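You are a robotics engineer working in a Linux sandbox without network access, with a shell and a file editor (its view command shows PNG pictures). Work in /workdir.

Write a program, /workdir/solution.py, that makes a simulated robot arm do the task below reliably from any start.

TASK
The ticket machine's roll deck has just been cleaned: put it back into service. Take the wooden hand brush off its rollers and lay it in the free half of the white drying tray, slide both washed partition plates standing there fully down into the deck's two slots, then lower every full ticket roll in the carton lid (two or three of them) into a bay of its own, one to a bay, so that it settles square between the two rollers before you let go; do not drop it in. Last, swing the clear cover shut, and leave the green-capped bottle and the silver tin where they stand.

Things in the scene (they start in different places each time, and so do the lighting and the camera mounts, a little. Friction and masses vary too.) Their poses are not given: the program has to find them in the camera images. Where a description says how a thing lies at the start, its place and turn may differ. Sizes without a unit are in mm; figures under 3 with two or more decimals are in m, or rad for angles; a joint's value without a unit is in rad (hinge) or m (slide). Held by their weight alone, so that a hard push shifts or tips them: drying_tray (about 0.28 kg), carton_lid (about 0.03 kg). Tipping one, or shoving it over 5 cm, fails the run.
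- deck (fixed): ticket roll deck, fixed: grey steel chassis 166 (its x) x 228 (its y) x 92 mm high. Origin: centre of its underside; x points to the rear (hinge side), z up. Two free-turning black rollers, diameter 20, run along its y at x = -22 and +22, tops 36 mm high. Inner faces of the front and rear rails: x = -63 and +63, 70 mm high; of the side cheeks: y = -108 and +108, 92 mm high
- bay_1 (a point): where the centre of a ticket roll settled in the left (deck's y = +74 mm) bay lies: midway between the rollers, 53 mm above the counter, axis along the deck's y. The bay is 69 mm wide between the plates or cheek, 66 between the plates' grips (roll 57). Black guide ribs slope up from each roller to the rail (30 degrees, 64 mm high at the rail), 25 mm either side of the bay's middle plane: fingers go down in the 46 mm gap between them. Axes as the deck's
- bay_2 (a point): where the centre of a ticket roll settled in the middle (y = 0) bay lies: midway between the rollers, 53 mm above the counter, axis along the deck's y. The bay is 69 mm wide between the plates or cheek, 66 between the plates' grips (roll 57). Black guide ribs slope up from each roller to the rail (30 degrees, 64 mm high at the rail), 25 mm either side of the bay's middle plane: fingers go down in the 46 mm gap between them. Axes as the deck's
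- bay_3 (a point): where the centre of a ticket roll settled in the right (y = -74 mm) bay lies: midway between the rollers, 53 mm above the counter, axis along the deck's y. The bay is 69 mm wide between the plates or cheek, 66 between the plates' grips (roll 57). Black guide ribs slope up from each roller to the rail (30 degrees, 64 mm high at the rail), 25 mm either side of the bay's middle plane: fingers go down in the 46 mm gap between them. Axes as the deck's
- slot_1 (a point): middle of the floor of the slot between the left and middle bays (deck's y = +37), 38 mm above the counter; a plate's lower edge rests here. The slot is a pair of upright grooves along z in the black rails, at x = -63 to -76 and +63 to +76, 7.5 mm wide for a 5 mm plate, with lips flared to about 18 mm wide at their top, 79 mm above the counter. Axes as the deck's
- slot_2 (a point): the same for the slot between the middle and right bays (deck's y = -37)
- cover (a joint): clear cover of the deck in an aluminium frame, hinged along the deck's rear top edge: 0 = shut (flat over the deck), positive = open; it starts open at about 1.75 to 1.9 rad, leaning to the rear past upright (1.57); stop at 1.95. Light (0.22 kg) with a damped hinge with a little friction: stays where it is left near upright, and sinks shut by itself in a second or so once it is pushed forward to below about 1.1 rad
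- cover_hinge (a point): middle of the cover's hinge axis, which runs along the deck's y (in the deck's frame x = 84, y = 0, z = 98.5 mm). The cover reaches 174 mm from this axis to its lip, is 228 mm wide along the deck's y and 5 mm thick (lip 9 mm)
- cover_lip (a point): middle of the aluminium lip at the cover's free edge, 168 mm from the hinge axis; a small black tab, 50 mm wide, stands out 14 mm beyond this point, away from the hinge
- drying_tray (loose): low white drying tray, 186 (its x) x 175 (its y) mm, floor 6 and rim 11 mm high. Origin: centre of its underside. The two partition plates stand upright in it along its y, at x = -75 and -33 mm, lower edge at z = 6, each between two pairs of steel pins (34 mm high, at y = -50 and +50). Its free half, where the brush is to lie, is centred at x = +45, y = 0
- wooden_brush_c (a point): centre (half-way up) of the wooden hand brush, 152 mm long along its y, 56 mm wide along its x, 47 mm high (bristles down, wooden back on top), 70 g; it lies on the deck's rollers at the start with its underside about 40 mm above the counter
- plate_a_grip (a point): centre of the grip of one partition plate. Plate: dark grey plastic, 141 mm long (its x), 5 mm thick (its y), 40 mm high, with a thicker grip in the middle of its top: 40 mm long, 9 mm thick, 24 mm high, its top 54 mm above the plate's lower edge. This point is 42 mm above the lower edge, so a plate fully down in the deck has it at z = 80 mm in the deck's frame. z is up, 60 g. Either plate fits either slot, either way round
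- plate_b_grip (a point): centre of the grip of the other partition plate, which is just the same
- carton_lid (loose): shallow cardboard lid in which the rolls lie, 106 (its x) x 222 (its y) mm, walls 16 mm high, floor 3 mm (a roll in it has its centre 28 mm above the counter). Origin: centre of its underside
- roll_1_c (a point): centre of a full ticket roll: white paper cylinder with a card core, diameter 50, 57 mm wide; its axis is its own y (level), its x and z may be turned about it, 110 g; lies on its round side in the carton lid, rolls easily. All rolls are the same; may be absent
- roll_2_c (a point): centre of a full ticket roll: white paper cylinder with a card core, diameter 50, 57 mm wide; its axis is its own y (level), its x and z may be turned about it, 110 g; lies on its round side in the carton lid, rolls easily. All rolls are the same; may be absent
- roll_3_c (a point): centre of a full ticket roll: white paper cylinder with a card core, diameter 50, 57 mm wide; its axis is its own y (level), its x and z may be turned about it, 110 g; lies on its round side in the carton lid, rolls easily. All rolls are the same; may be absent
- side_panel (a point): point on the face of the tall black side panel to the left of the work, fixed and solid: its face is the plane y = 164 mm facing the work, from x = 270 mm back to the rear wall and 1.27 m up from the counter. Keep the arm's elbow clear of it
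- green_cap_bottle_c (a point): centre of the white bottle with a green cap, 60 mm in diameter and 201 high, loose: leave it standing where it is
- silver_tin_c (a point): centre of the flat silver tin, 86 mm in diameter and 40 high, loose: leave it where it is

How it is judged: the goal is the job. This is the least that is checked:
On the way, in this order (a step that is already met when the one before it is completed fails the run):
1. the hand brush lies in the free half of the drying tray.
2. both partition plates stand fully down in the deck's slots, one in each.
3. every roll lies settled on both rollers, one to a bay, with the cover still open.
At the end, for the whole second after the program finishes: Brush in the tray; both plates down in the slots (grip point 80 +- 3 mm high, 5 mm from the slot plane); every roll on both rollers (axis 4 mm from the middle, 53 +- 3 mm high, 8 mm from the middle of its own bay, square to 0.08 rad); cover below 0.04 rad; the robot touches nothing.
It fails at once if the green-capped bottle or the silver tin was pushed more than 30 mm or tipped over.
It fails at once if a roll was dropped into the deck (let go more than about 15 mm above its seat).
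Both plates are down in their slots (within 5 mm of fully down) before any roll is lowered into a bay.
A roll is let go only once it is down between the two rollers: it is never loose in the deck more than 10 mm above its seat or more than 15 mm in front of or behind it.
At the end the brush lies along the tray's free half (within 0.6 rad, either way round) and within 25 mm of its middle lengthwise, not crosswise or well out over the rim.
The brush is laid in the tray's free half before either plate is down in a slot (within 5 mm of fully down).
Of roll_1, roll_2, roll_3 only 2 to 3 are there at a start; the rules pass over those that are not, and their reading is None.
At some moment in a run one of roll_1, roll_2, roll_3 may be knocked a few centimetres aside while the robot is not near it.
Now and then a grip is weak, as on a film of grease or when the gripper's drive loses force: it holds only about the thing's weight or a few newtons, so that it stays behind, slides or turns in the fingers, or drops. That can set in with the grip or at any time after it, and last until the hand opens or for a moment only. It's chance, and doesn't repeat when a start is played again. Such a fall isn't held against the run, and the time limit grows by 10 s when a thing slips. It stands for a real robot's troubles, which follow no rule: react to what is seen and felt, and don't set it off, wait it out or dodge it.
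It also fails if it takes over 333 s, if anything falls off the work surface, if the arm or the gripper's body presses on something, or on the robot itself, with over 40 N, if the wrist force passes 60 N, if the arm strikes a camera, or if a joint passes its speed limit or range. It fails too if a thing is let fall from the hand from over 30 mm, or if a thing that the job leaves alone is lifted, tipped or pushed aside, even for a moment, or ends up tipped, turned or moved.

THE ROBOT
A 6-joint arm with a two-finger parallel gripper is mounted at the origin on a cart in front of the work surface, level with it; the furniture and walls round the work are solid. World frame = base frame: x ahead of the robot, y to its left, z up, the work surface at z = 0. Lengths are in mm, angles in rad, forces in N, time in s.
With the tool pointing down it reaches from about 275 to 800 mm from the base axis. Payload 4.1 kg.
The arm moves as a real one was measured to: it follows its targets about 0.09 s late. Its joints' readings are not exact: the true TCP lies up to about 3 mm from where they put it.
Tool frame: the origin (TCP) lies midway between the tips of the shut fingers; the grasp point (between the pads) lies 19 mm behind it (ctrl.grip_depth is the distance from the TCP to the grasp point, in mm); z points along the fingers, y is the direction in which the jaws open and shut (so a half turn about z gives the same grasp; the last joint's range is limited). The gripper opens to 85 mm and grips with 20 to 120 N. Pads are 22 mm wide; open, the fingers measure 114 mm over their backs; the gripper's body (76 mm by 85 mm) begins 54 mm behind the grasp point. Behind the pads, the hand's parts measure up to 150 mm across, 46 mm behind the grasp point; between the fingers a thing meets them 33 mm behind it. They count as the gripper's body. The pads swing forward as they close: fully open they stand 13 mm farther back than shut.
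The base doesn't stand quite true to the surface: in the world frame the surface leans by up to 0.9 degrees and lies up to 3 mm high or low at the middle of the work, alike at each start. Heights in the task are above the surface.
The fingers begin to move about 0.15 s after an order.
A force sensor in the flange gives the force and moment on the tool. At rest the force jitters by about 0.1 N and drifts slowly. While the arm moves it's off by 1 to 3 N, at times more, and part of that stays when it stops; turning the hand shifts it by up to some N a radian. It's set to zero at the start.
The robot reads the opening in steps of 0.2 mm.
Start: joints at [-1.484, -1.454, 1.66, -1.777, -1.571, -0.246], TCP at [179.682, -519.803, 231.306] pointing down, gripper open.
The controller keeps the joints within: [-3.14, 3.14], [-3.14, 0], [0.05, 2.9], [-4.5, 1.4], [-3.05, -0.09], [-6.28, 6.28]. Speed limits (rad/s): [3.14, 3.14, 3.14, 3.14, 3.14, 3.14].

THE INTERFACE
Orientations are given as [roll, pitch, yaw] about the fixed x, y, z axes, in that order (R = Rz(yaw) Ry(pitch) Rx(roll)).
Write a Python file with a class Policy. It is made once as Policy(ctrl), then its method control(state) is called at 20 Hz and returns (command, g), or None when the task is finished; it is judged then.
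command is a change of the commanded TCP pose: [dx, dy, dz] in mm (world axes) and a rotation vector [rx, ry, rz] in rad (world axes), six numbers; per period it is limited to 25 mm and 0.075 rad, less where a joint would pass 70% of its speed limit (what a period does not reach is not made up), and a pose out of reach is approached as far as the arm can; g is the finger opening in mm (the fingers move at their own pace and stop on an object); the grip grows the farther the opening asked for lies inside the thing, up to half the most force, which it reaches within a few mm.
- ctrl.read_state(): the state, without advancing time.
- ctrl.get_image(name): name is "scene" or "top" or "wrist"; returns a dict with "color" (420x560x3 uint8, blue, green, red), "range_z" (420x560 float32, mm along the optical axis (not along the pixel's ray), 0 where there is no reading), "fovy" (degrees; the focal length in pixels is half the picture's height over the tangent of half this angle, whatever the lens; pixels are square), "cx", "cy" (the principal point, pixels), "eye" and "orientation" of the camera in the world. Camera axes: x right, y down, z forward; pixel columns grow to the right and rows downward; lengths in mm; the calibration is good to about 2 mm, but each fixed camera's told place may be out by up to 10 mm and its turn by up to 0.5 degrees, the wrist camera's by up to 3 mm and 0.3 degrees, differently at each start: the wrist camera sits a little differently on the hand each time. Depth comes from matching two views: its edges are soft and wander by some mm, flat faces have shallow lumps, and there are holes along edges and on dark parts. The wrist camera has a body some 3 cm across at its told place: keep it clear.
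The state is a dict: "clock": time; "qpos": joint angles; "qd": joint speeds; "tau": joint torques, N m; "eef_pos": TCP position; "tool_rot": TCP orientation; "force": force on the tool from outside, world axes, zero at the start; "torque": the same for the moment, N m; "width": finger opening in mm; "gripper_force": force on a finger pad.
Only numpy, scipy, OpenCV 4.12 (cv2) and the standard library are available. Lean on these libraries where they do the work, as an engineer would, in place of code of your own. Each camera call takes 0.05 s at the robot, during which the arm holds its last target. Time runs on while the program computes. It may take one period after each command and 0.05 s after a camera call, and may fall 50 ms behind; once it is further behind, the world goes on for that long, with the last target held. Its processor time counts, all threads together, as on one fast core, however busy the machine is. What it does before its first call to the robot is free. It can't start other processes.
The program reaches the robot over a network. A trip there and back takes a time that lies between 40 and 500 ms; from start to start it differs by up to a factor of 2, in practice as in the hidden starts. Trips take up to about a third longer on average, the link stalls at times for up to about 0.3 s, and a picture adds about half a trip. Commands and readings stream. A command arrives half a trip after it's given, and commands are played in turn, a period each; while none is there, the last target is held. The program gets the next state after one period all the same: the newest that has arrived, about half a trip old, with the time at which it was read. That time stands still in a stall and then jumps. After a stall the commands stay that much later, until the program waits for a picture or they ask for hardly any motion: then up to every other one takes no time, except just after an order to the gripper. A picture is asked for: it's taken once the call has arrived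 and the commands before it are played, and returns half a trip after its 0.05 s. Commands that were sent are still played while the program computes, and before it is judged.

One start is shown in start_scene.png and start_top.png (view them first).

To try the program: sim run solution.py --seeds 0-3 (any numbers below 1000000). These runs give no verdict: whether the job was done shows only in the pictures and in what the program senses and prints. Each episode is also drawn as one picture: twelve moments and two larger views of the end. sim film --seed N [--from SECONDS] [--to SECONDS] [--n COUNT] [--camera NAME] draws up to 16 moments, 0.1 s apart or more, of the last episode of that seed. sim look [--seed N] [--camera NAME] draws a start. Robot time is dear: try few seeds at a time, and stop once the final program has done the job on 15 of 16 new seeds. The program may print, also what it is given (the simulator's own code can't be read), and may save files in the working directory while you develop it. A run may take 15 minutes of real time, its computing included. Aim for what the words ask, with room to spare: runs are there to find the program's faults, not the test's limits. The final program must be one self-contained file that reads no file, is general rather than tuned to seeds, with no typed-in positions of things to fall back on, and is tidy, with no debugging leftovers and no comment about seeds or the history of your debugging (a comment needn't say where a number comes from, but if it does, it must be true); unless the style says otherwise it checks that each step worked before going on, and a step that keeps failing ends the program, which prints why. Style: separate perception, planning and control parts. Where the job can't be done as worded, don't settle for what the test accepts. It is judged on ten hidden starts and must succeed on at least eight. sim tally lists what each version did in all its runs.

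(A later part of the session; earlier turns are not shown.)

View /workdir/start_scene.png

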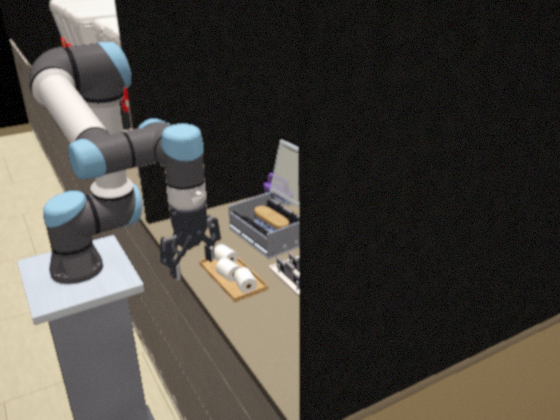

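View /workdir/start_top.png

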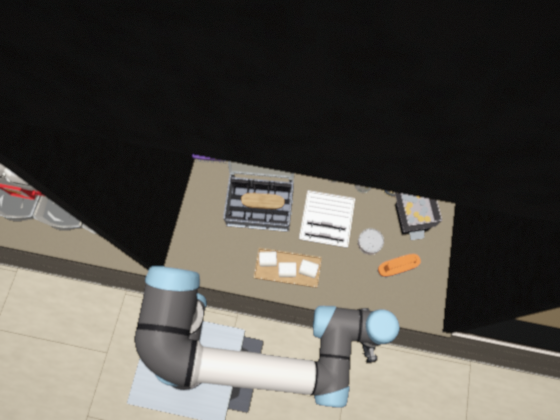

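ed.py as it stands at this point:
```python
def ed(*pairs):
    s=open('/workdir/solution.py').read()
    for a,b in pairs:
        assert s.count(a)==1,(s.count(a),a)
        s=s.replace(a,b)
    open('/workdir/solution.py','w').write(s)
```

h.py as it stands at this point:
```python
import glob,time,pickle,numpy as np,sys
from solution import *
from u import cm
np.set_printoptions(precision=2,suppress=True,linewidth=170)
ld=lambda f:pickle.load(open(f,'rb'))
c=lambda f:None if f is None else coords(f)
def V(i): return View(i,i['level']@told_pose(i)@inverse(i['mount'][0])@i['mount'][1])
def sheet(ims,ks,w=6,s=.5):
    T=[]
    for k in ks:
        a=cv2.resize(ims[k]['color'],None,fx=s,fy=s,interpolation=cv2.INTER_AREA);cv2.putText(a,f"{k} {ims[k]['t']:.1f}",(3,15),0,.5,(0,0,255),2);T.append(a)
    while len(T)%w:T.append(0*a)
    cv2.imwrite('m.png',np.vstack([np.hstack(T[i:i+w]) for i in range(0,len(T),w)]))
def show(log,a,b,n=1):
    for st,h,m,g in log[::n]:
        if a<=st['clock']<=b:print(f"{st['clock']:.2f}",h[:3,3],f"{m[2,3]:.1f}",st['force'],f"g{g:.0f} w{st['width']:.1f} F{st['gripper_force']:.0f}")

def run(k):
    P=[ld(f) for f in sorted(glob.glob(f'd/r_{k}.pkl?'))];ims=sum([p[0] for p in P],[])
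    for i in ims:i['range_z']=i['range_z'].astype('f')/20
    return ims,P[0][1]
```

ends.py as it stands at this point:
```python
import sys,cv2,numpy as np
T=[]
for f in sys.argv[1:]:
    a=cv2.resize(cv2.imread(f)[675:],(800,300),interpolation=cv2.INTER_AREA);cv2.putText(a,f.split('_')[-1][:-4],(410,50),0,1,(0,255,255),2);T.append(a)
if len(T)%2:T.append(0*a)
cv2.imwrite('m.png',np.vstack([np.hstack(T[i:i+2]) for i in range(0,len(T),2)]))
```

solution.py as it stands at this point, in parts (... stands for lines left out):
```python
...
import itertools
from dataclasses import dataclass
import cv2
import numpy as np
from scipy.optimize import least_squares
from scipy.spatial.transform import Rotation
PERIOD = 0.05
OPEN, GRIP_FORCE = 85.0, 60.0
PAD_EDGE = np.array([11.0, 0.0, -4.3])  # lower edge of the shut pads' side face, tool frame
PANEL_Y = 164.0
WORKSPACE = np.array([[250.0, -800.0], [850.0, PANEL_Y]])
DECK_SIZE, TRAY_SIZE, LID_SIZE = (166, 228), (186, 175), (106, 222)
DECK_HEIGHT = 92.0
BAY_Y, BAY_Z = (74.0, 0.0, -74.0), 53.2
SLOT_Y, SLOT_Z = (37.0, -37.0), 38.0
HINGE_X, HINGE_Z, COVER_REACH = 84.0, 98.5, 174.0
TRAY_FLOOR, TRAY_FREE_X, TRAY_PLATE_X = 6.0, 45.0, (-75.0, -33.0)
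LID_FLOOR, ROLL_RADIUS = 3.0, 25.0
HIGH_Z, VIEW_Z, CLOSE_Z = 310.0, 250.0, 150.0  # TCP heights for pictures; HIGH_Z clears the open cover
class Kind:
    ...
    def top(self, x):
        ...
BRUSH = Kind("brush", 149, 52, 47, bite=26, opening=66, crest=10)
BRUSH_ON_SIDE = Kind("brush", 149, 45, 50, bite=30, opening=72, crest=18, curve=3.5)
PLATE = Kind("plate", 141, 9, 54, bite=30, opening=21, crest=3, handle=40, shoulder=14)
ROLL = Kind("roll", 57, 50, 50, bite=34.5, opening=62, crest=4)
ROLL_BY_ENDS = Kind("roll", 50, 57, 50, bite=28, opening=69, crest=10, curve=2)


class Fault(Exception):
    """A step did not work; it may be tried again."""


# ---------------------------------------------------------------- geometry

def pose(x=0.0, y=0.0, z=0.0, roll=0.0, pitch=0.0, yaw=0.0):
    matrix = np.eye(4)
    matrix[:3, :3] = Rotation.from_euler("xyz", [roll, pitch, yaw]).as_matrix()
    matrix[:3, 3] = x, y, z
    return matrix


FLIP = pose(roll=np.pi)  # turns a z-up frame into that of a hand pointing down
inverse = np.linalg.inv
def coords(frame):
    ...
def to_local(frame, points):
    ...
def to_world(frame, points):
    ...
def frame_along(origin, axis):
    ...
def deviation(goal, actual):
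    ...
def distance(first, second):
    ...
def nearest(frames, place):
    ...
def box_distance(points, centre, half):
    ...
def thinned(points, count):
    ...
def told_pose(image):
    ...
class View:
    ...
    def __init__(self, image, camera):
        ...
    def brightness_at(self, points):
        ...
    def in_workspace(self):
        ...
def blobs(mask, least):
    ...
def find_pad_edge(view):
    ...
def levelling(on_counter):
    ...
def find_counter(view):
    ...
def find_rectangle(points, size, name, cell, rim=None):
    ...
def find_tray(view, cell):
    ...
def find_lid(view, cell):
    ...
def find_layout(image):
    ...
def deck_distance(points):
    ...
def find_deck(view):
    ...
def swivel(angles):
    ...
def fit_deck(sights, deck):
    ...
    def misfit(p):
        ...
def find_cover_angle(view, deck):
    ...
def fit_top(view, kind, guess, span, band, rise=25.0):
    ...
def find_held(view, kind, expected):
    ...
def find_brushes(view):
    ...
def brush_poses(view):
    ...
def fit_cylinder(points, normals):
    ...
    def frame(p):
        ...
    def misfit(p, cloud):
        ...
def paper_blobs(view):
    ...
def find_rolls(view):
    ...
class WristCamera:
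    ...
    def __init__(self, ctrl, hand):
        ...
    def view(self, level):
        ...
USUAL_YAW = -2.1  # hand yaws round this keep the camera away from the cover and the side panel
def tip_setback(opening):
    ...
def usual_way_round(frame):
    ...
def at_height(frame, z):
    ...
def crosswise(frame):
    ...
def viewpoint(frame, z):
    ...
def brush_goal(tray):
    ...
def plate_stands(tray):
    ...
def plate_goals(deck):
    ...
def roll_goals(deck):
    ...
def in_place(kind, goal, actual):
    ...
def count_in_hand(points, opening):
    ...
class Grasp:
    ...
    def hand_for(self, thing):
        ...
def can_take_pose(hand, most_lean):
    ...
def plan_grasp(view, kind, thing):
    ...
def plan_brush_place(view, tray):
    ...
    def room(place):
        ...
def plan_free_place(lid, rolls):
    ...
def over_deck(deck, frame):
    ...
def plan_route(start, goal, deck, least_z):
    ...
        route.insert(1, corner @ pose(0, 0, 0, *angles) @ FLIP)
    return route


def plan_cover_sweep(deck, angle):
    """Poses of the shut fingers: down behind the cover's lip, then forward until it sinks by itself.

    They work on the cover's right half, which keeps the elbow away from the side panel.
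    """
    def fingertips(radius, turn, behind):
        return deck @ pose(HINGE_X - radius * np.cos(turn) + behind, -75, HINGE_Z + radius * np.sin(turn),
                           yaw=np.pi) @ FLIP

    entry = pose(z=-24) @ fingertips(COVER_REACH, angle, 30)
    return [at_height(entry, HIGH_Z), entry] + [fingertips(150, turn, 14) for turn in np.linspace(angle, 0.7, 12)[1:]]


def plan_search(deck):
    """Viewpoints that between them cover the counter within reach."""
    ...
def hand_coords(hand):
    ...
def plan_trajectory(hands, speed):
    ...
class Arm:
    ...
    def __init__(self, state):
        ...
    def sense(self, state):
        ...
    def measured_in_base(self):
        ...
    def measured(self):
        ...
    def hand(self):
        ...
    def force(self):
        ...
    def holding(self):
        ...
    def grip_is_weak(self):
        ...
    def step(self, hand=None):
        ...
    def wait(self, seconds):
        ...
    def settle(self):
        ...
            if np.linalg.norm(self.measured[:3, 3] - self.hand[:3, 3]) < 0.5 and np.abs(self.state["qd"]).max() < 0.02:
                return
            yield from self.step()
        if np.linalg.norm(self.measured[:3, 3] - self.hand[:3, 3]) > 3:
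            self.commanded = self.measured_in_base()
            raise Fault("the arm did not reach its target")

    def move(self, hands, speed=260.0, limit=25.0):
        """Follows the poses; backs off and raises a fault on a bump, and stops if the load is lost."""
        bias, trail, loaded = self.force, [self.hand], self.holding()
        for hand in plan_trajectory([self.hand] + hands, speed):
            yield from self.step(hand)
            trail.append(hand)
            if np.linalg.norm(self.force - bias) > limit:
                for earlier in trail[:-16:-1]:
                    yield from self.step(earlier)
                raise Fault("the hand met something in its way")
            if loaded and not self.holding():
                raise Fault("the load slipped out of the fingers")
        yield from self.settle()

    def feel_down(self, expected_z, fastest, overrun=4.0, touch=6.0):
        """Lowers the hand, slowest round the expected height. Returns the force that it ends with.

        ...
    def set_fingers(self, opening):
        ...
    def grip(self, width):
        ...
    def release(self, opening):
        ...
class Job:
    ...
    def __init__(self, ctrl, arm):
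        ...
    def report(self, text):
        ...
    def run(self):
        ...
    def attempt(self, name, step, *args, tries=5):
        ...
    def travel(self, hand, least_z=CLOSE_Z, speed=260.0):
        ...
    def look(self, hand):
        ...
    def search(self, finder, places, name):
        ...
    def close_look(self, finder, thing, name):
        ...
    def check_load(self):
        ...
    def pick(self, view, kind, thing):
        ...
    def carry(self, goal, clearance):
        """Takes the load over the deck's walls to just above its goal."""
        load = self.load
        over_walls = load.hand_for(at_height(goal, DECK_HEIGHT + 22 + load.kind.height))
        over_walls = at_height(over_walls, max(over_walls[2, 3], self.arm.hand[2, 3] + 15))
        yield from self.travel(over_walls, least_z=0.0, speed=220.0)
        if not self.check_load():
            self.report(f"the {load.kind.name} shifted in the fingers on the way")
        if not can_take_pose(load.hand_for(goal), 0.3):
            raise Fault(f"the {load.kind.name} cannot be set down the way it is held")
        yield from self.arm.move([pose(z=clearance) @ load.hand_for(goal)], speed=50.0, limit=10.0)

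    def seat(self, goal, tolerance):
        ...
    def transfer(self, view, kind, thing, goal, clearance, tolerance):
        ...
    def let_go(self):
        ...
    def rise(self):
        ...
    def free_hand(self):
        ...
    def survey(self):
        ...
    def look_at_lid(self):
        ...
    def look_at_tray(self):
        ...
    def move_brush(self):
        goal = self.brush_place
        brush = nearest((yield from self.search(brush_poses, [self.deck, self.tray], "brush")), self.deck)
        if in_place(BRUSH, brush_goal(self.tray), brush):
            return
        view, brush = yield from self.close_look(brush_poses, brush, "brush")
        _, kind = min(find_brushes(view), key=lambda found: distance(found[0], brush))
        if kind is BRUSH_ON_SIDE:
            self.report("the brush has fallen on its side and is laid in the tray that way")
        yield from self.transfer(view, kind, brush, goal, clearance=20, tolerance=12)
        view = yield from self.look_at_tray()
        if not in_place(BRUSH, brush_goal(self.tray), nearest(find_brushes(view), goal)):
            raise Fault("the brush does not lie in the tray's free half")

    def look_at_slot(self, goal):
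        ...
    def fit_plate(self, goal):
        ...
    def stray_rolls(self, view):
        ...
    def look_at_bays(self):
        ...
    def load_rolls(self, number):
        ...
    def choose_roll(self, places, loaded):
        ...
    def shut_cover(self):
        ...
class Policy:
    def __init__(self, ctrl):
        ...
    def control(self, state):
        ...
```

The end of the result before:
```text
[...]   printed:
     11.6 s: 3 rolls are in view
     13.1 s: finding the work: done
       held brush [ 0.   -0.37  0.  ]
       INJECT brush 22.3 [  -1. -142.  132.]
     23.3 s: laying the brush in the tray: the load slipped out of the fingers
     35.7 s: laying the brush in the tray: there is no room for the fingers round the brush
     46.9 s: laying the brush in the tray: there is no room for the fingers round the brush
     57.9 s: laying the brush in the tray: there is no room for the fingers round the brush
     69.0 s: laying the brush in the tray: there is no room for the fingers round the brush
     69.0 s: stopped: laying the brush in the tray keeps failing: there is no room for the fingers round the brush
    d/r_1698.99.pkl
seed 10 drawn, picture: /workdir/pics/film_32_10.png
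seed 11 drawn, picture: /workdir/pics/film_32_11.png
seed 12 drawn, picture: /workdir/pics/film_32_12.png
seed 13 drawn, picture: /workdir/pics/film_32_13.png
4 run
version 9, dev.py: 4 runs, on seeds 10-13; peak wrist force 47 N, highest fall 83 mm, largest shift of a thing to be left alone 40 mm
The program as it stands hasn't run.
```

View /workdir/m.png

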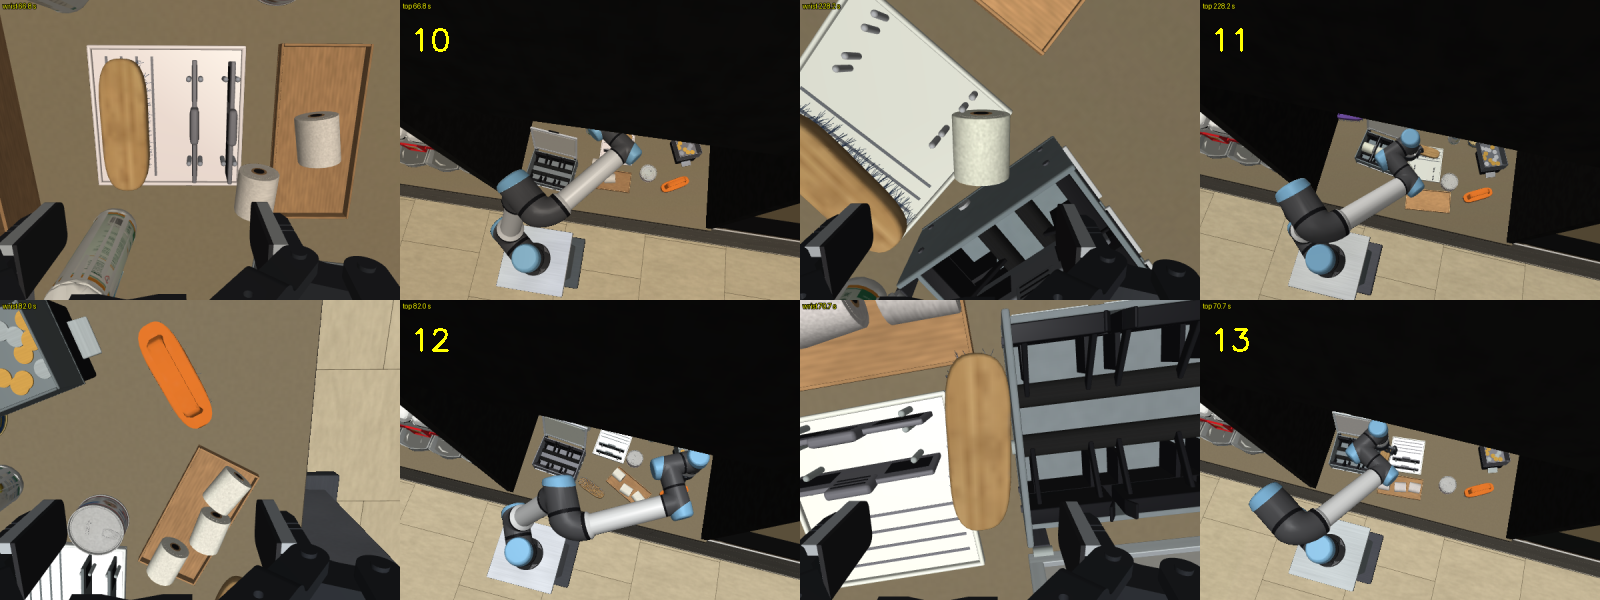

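```bash
cd /workdir; python3 - <<'E'
from ed import ed
s=open('solution.py').read()
def between(a,b): return s[s.index(a):s.index(b)]
ed(
("nearest(find_brushes(view), goal)","nearest(brush_poses(view), goal)"),
("""    \"\"\"A step did not work; it may be tried again.\"\"\"
""",'''    """A step did not work; it may be tried again."""


class GripChanged(Fault):
    """The force on the pads changed during a move, so the load may have shifted."""
'''),
("""backs off and raises a fault on a bump, and stops if the load is lost.\"\"\"
        bias, trail, loaded = self.force, [self.hand], self.holding()
""","""raises a fault on a bump, after backing off, or on trouble with the load.\"\"\"
        bias, trail, loaded, weak = self.force, [self.hand], self.holding(), self.grip_is_weak()
"""),
("speed=260.0, limit=25.0):","speed=260.0, limit=25.0, watch_grip=False):"),
("""out of the fingers")
        yield from self.settle()
""","""out of the fingers")
            if watch_grip and self.grip_is_weak() != weak:
                yield from self.settle()
                raise GripChanged("the grip is unsteady")
        yield from self.settle()
"""),
(between("        over_walls = load.hand_for","        if not can_take_pose(load"),'''        for _ in range(4):
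            above = load.hand_for(at_height(goal, DECK_HEIGHT + 28 + load.kind.height))
            above = at_height(above, max(above[2, 3], load.hand_for(load.source)[2, 3] + 30))
            try:
                yield from self.arm.move(plan_route(self.arm.hand, above, self.deck, 0.0), 180.0, watch_grip=True)
                break
            except GripChanged as fault:
                self.report(f"carrying the {load.kind.name}: {fault}")
                self.check_load()
        else:
            raise Fault(f"the grip on the {load.kind.name} keeps changing")
        if not self.check_load():
            self.report(f"the {load.kind.name} shifted in the fingers on the way")
'''),
("""    They work on the cover's right half, which keeps the elbow away from the side panel.
""","""    They work on the cover's right half and lean towards the robot, which keeps the elbow off the side panel.
"""),
("                           yaw=np.pi) @ FLIP","                           pitch=0.2, yaw=np.pi) @ FLIP"),
("angle, 30)","angle, 33)"),
)
E
python3 -c "
from h import *
ims,log=run('1688.54');v=V(ims[-1]);r=find_rolls(v);print([c(x) for x in r],plan_grasp(v,ROLL,r[0]))
ims,log=run('1718.14');v=V(ims[-1]);print([(c(x),bool(plan_grasp(v,ROLL,x))) for x in find_rolls(v)]);sheet(ims,range(-6,0),3,1)
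"; cp m.png m2.png
cat solution.py rec.txt hem.txt > dev.py; sim run dev.py --seeds 10-13 > o.txt; grep -v -e '  place' -e 'held plate' -e 'held brush' o.txt; sim tally | tail -2; python3 ends.py $(grep -o '/workdir/pics/.*png' o.txt)
```

View /workdir/m.png

View /workdir/m2.png

```text
[array([ 516.63, -266.66,   56.01,    0.  ,   -0.  ,   -2.36])] None
[(array([ 389.96, -467.06,   53.21,   -0.  ,    0.  ,    0.91]), True), (array([ 415.18, -399.62,   52.68,    0.  ,    0.01,   -1.9 ]), True), (array([ 482.83, -344.89,   52.66,    0.  ,    0.  ,   -2.03]), True)]
seed 10: ran (172.55 s, 1.11 s of it while the program computed)
  peaks (forces smoothed over 0.04 s; joint_speed as a share of its limit): {'wrist_N': 15.31, 'joint_speed': 0.55}
  printed:
     11.9 s: 2 rolls are in view
     13.6 s: finding the work: done
       feel -0.33 [-1.5  1.2  6.5] w 49.5 62
     35.9 s: laying the brush in the tray: done
       feel -1.77 [-1.2  0.5  6.3] w 8.0 60
     56.3 s: fitting plate 1: done
       feel -1.75 [-2.9  1.4  6.3] w 8.0 60
     78.8 s: fitting plate 2: done
       held roll [-0.  -1.1  0. ]
       held roll [0. 0. 0.]
       feel -1.62 [-0.7  0.4  8.7] w 47.8 62
    101.3 s: loading roll 1: done
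    104.6 s: a roll is hemmed in: moving it to the lid by its ends
       held roll [ 1.5  -1.08  0.07]
       held roll [ 1.   -0.18  0.  ]
       feel -1.57 [-2.1  3.3  8.1] w 55.9 64
       held roll [ -0.   -15.4    0.03]
    130.4 s: loading roll 2: the roll slid in the fingers as it was lifted
       feel -4.02 [ 1.2 -0.1 -0.1] w 48.8 10
       held roll [ 0.   -1.18  0.  ]
       held roll [0.   0.06 0.  ]
       feel -1.43 [-3.1  1.4  6.3] w 47.8 62
    158.9 s: loading roll 2: done
    170.8 s: shutting the cover: done
    170.8 s: the job is done
    d/r_1720.31.pkl
seed 11: ran (200.55 s, 1.08 s of it while the program computed)
  peaks (forces smoothed over 0.04 s; joint_speed as a share of its limit): {'wrist_N': 20.1, 'joint_speed': 0.55}
  printed:
     12.6 s: 3 rolls are in view
     14.6 s: finding the work: done
       feel -0.01 [-0.7  1.1  6.1] w 49.8 62
     35.4 s: laying the brush in the tray: done
       feel -0.79 [-2.3  1.2  7.7] w 8.2 60
     56.0 s: fitting plate 1: done
     64.8 s: fitting plate 2: the plate slid in the fingers as it was lifted
       feel -4.0 [ 0.3 -0.5  0.9] w 9.0 2
       feel -0.65 [-2.1 -0.   6. ] w 8.0 60
     92.9 s: fitting plate 2: done
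       held roll [ 0.   -0.68  0.  ]
       held roll [ 0.   -0.14  0.  ]
       feel -0.72 [1.4 0.  6.2] w 47.8 62
    117.1 s: loading roll 1: done
       held roll [ 0.   -0.67  0.  ]
       held roll [ 0.   -0.02  0.  ]
       feel -0.43 [-1.5  0.6  6. ] w 47.8 62
    140.1 s: loading roll 2: done
    144.3 s: a roll is hemmed in: moving it to the lid by its ends
       held roll [ 1.   -0.55  0.06]
       held roll [ 1.5  -0.12  0.05]
       feel -0.04 [-1.6  3.5  7.2] w 55.9 64
       held roll [ 0.   -0.88  0.  ]
       held roll [-0.   -0.05  0.  ]
       feel -0.32 [-3.2  1.7  6.4] w 47.8 62
    186.2 s: loading roll 3: done
    198.7 s: shutting the cover: done
    198.7 s: the job is done
    d/r_1688.54.pkl
seed 12: ran (208.26 s, 1.22 s of it while the program computed)
  peaks (forces smoothed over 0.04 s; joint_speed as a share of its limit): {'wrist_N': 21.06, 'joint_speed': 0.5}
  printed:
     12.6 s: 3 rolls are in view
     14.6 s: finding the work: done
       feel 0.12 [-1.6  0.9  7. ] w 49.5 62
     37.0 s: laying the brush in the tray: done
       feel -1.24 [-2.  -0.   6.8] w 8.2 60
     58.0 s: fitting plate 1: done
       feel -0.63 [0.  0.7 6.4] w 8.2 60
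     80.9 s: fitting plate 2: done
       held roll [ 0.  -0.8  0. ]
     91.3 s: carrying the roll: the grip is unsteady
       held roll [-0.   -6.23  0.03]
       held roll [ 0.   -0.26  0.  ]
       feel -0.6 [-0.5 -2.1  6.6] w 47.4 62
    105.8 s: loading roll 1: done
       held roll [ 0.   -0.82  0.  ]
       held roll [0.   0.06 0.  ]
       feel -0.95 [-2.8  1.2  9.1] w 47.8 62
    129.2 s: loading roll 2: done
    133.3 s: a roll is hemmed in: moving it to the lid by its ends
       held roll [ 0.   -0.88  0.  ]
       held roll [ 0.   -0.25 -0.03]
       feel -0.6 [-2.   2.2  6.2] w 55.9 64
       held roll [-0.   -5.27  0.  ]
    162.9 s: loading roll 3: the roll slid in the fingers as it was lifted
       feel -0.45 [-3.2  0.7  7. ] w 47.6 62
       held roll [ 0.   -0.91  0.  ]
       held roll [0.   0.09 0.  ]
       feel -0.81 [-3.7  0.7  6.9] w 47.8 62
    194.0 s: loading roll 3: done
    206.5 s: shutting the cover: done
    206.5 s: the job is done
    d/r_1718.14.pkl
seed 13: ran (188.0 s, 1.25 s of it while the program computed)
  peaks (forces smoothed over 0.04 s; joint_speed as a share of its limit): {'wrist_N': 14.01, 'joint_speed': 0.56}
  printed:
     11.6 s: 3 rolls are in view
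     13.1 s: finding the work: done
       feel 0.33 [-1.6  0.3  6.3] w 49.6 62
     33.6 s: laying the brush in the tray: done
       feel -0.2 [-1.   0.6  6.9] w 8.0 61
     52.5 s: fitting plate 1: done
       feel -0.13 [-1.3  0.3  6.9] w 8.2 60
     72.9 s: fitting plate 2: done
       held roll [0.   0.32 0.  ]
     81.7 s: loading roll 1: the grip on the roll is weak
       feel -1.88 [-2.1  1.1  7.9] w 48.6 37
       held roll [ 0.   -0.42  0.  ]
       held roll [-0.   -0.04  0.  ]
       feel -0.05 [1.5 0.8 7.9] w 47.8 62
    112.1 s: loading roll 1: done
       held roll [-0.   -0.36  0.  ]
       held roll [ 0.   -0.12  0.  ]
       feel 0.07 [-1.2  0.2  6.9] w 47.8 62
    132.8 s: loading roll 2: done
    136.2 s: a roll is hemmed in: moving it to the lid by its ends
       held roll [ 1.   -0.21  0.05]
       held roll [ 1.   -0.13  0.  ]
       feel 0.23 [-2.3  1.7  6.5] w 55.9 64
       held roll [ 0.   -0.47  0.  ]
       held roll [0.   0.17 0.  ]
       feel 0.56 [-2.   1.1  6. ] w 47.8 62
    174.3 s: loading roll 3: done
    186.4 s: shutting the cover: done
    186.4 s: the job is done
    d/r_1698.99.pkl
seed 10 drawn, picture: /workdir/pics/film_36_10.png
seed 11 drawn, picture: /workdir/pics/film_36_11.png
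seed 12 drawn, picture: /workdir/pics/film_36_12.png
seed 13 drawn, picture: /workdir/pics/film_36_13.png
4 run
version 10, dev.py: 4 runs, on seeds 10-13; peak wrist force 21 N, highest fall 2 mm, largest shift of a thing to be left alone 41 mm
The program as it stands hasn't run.
```

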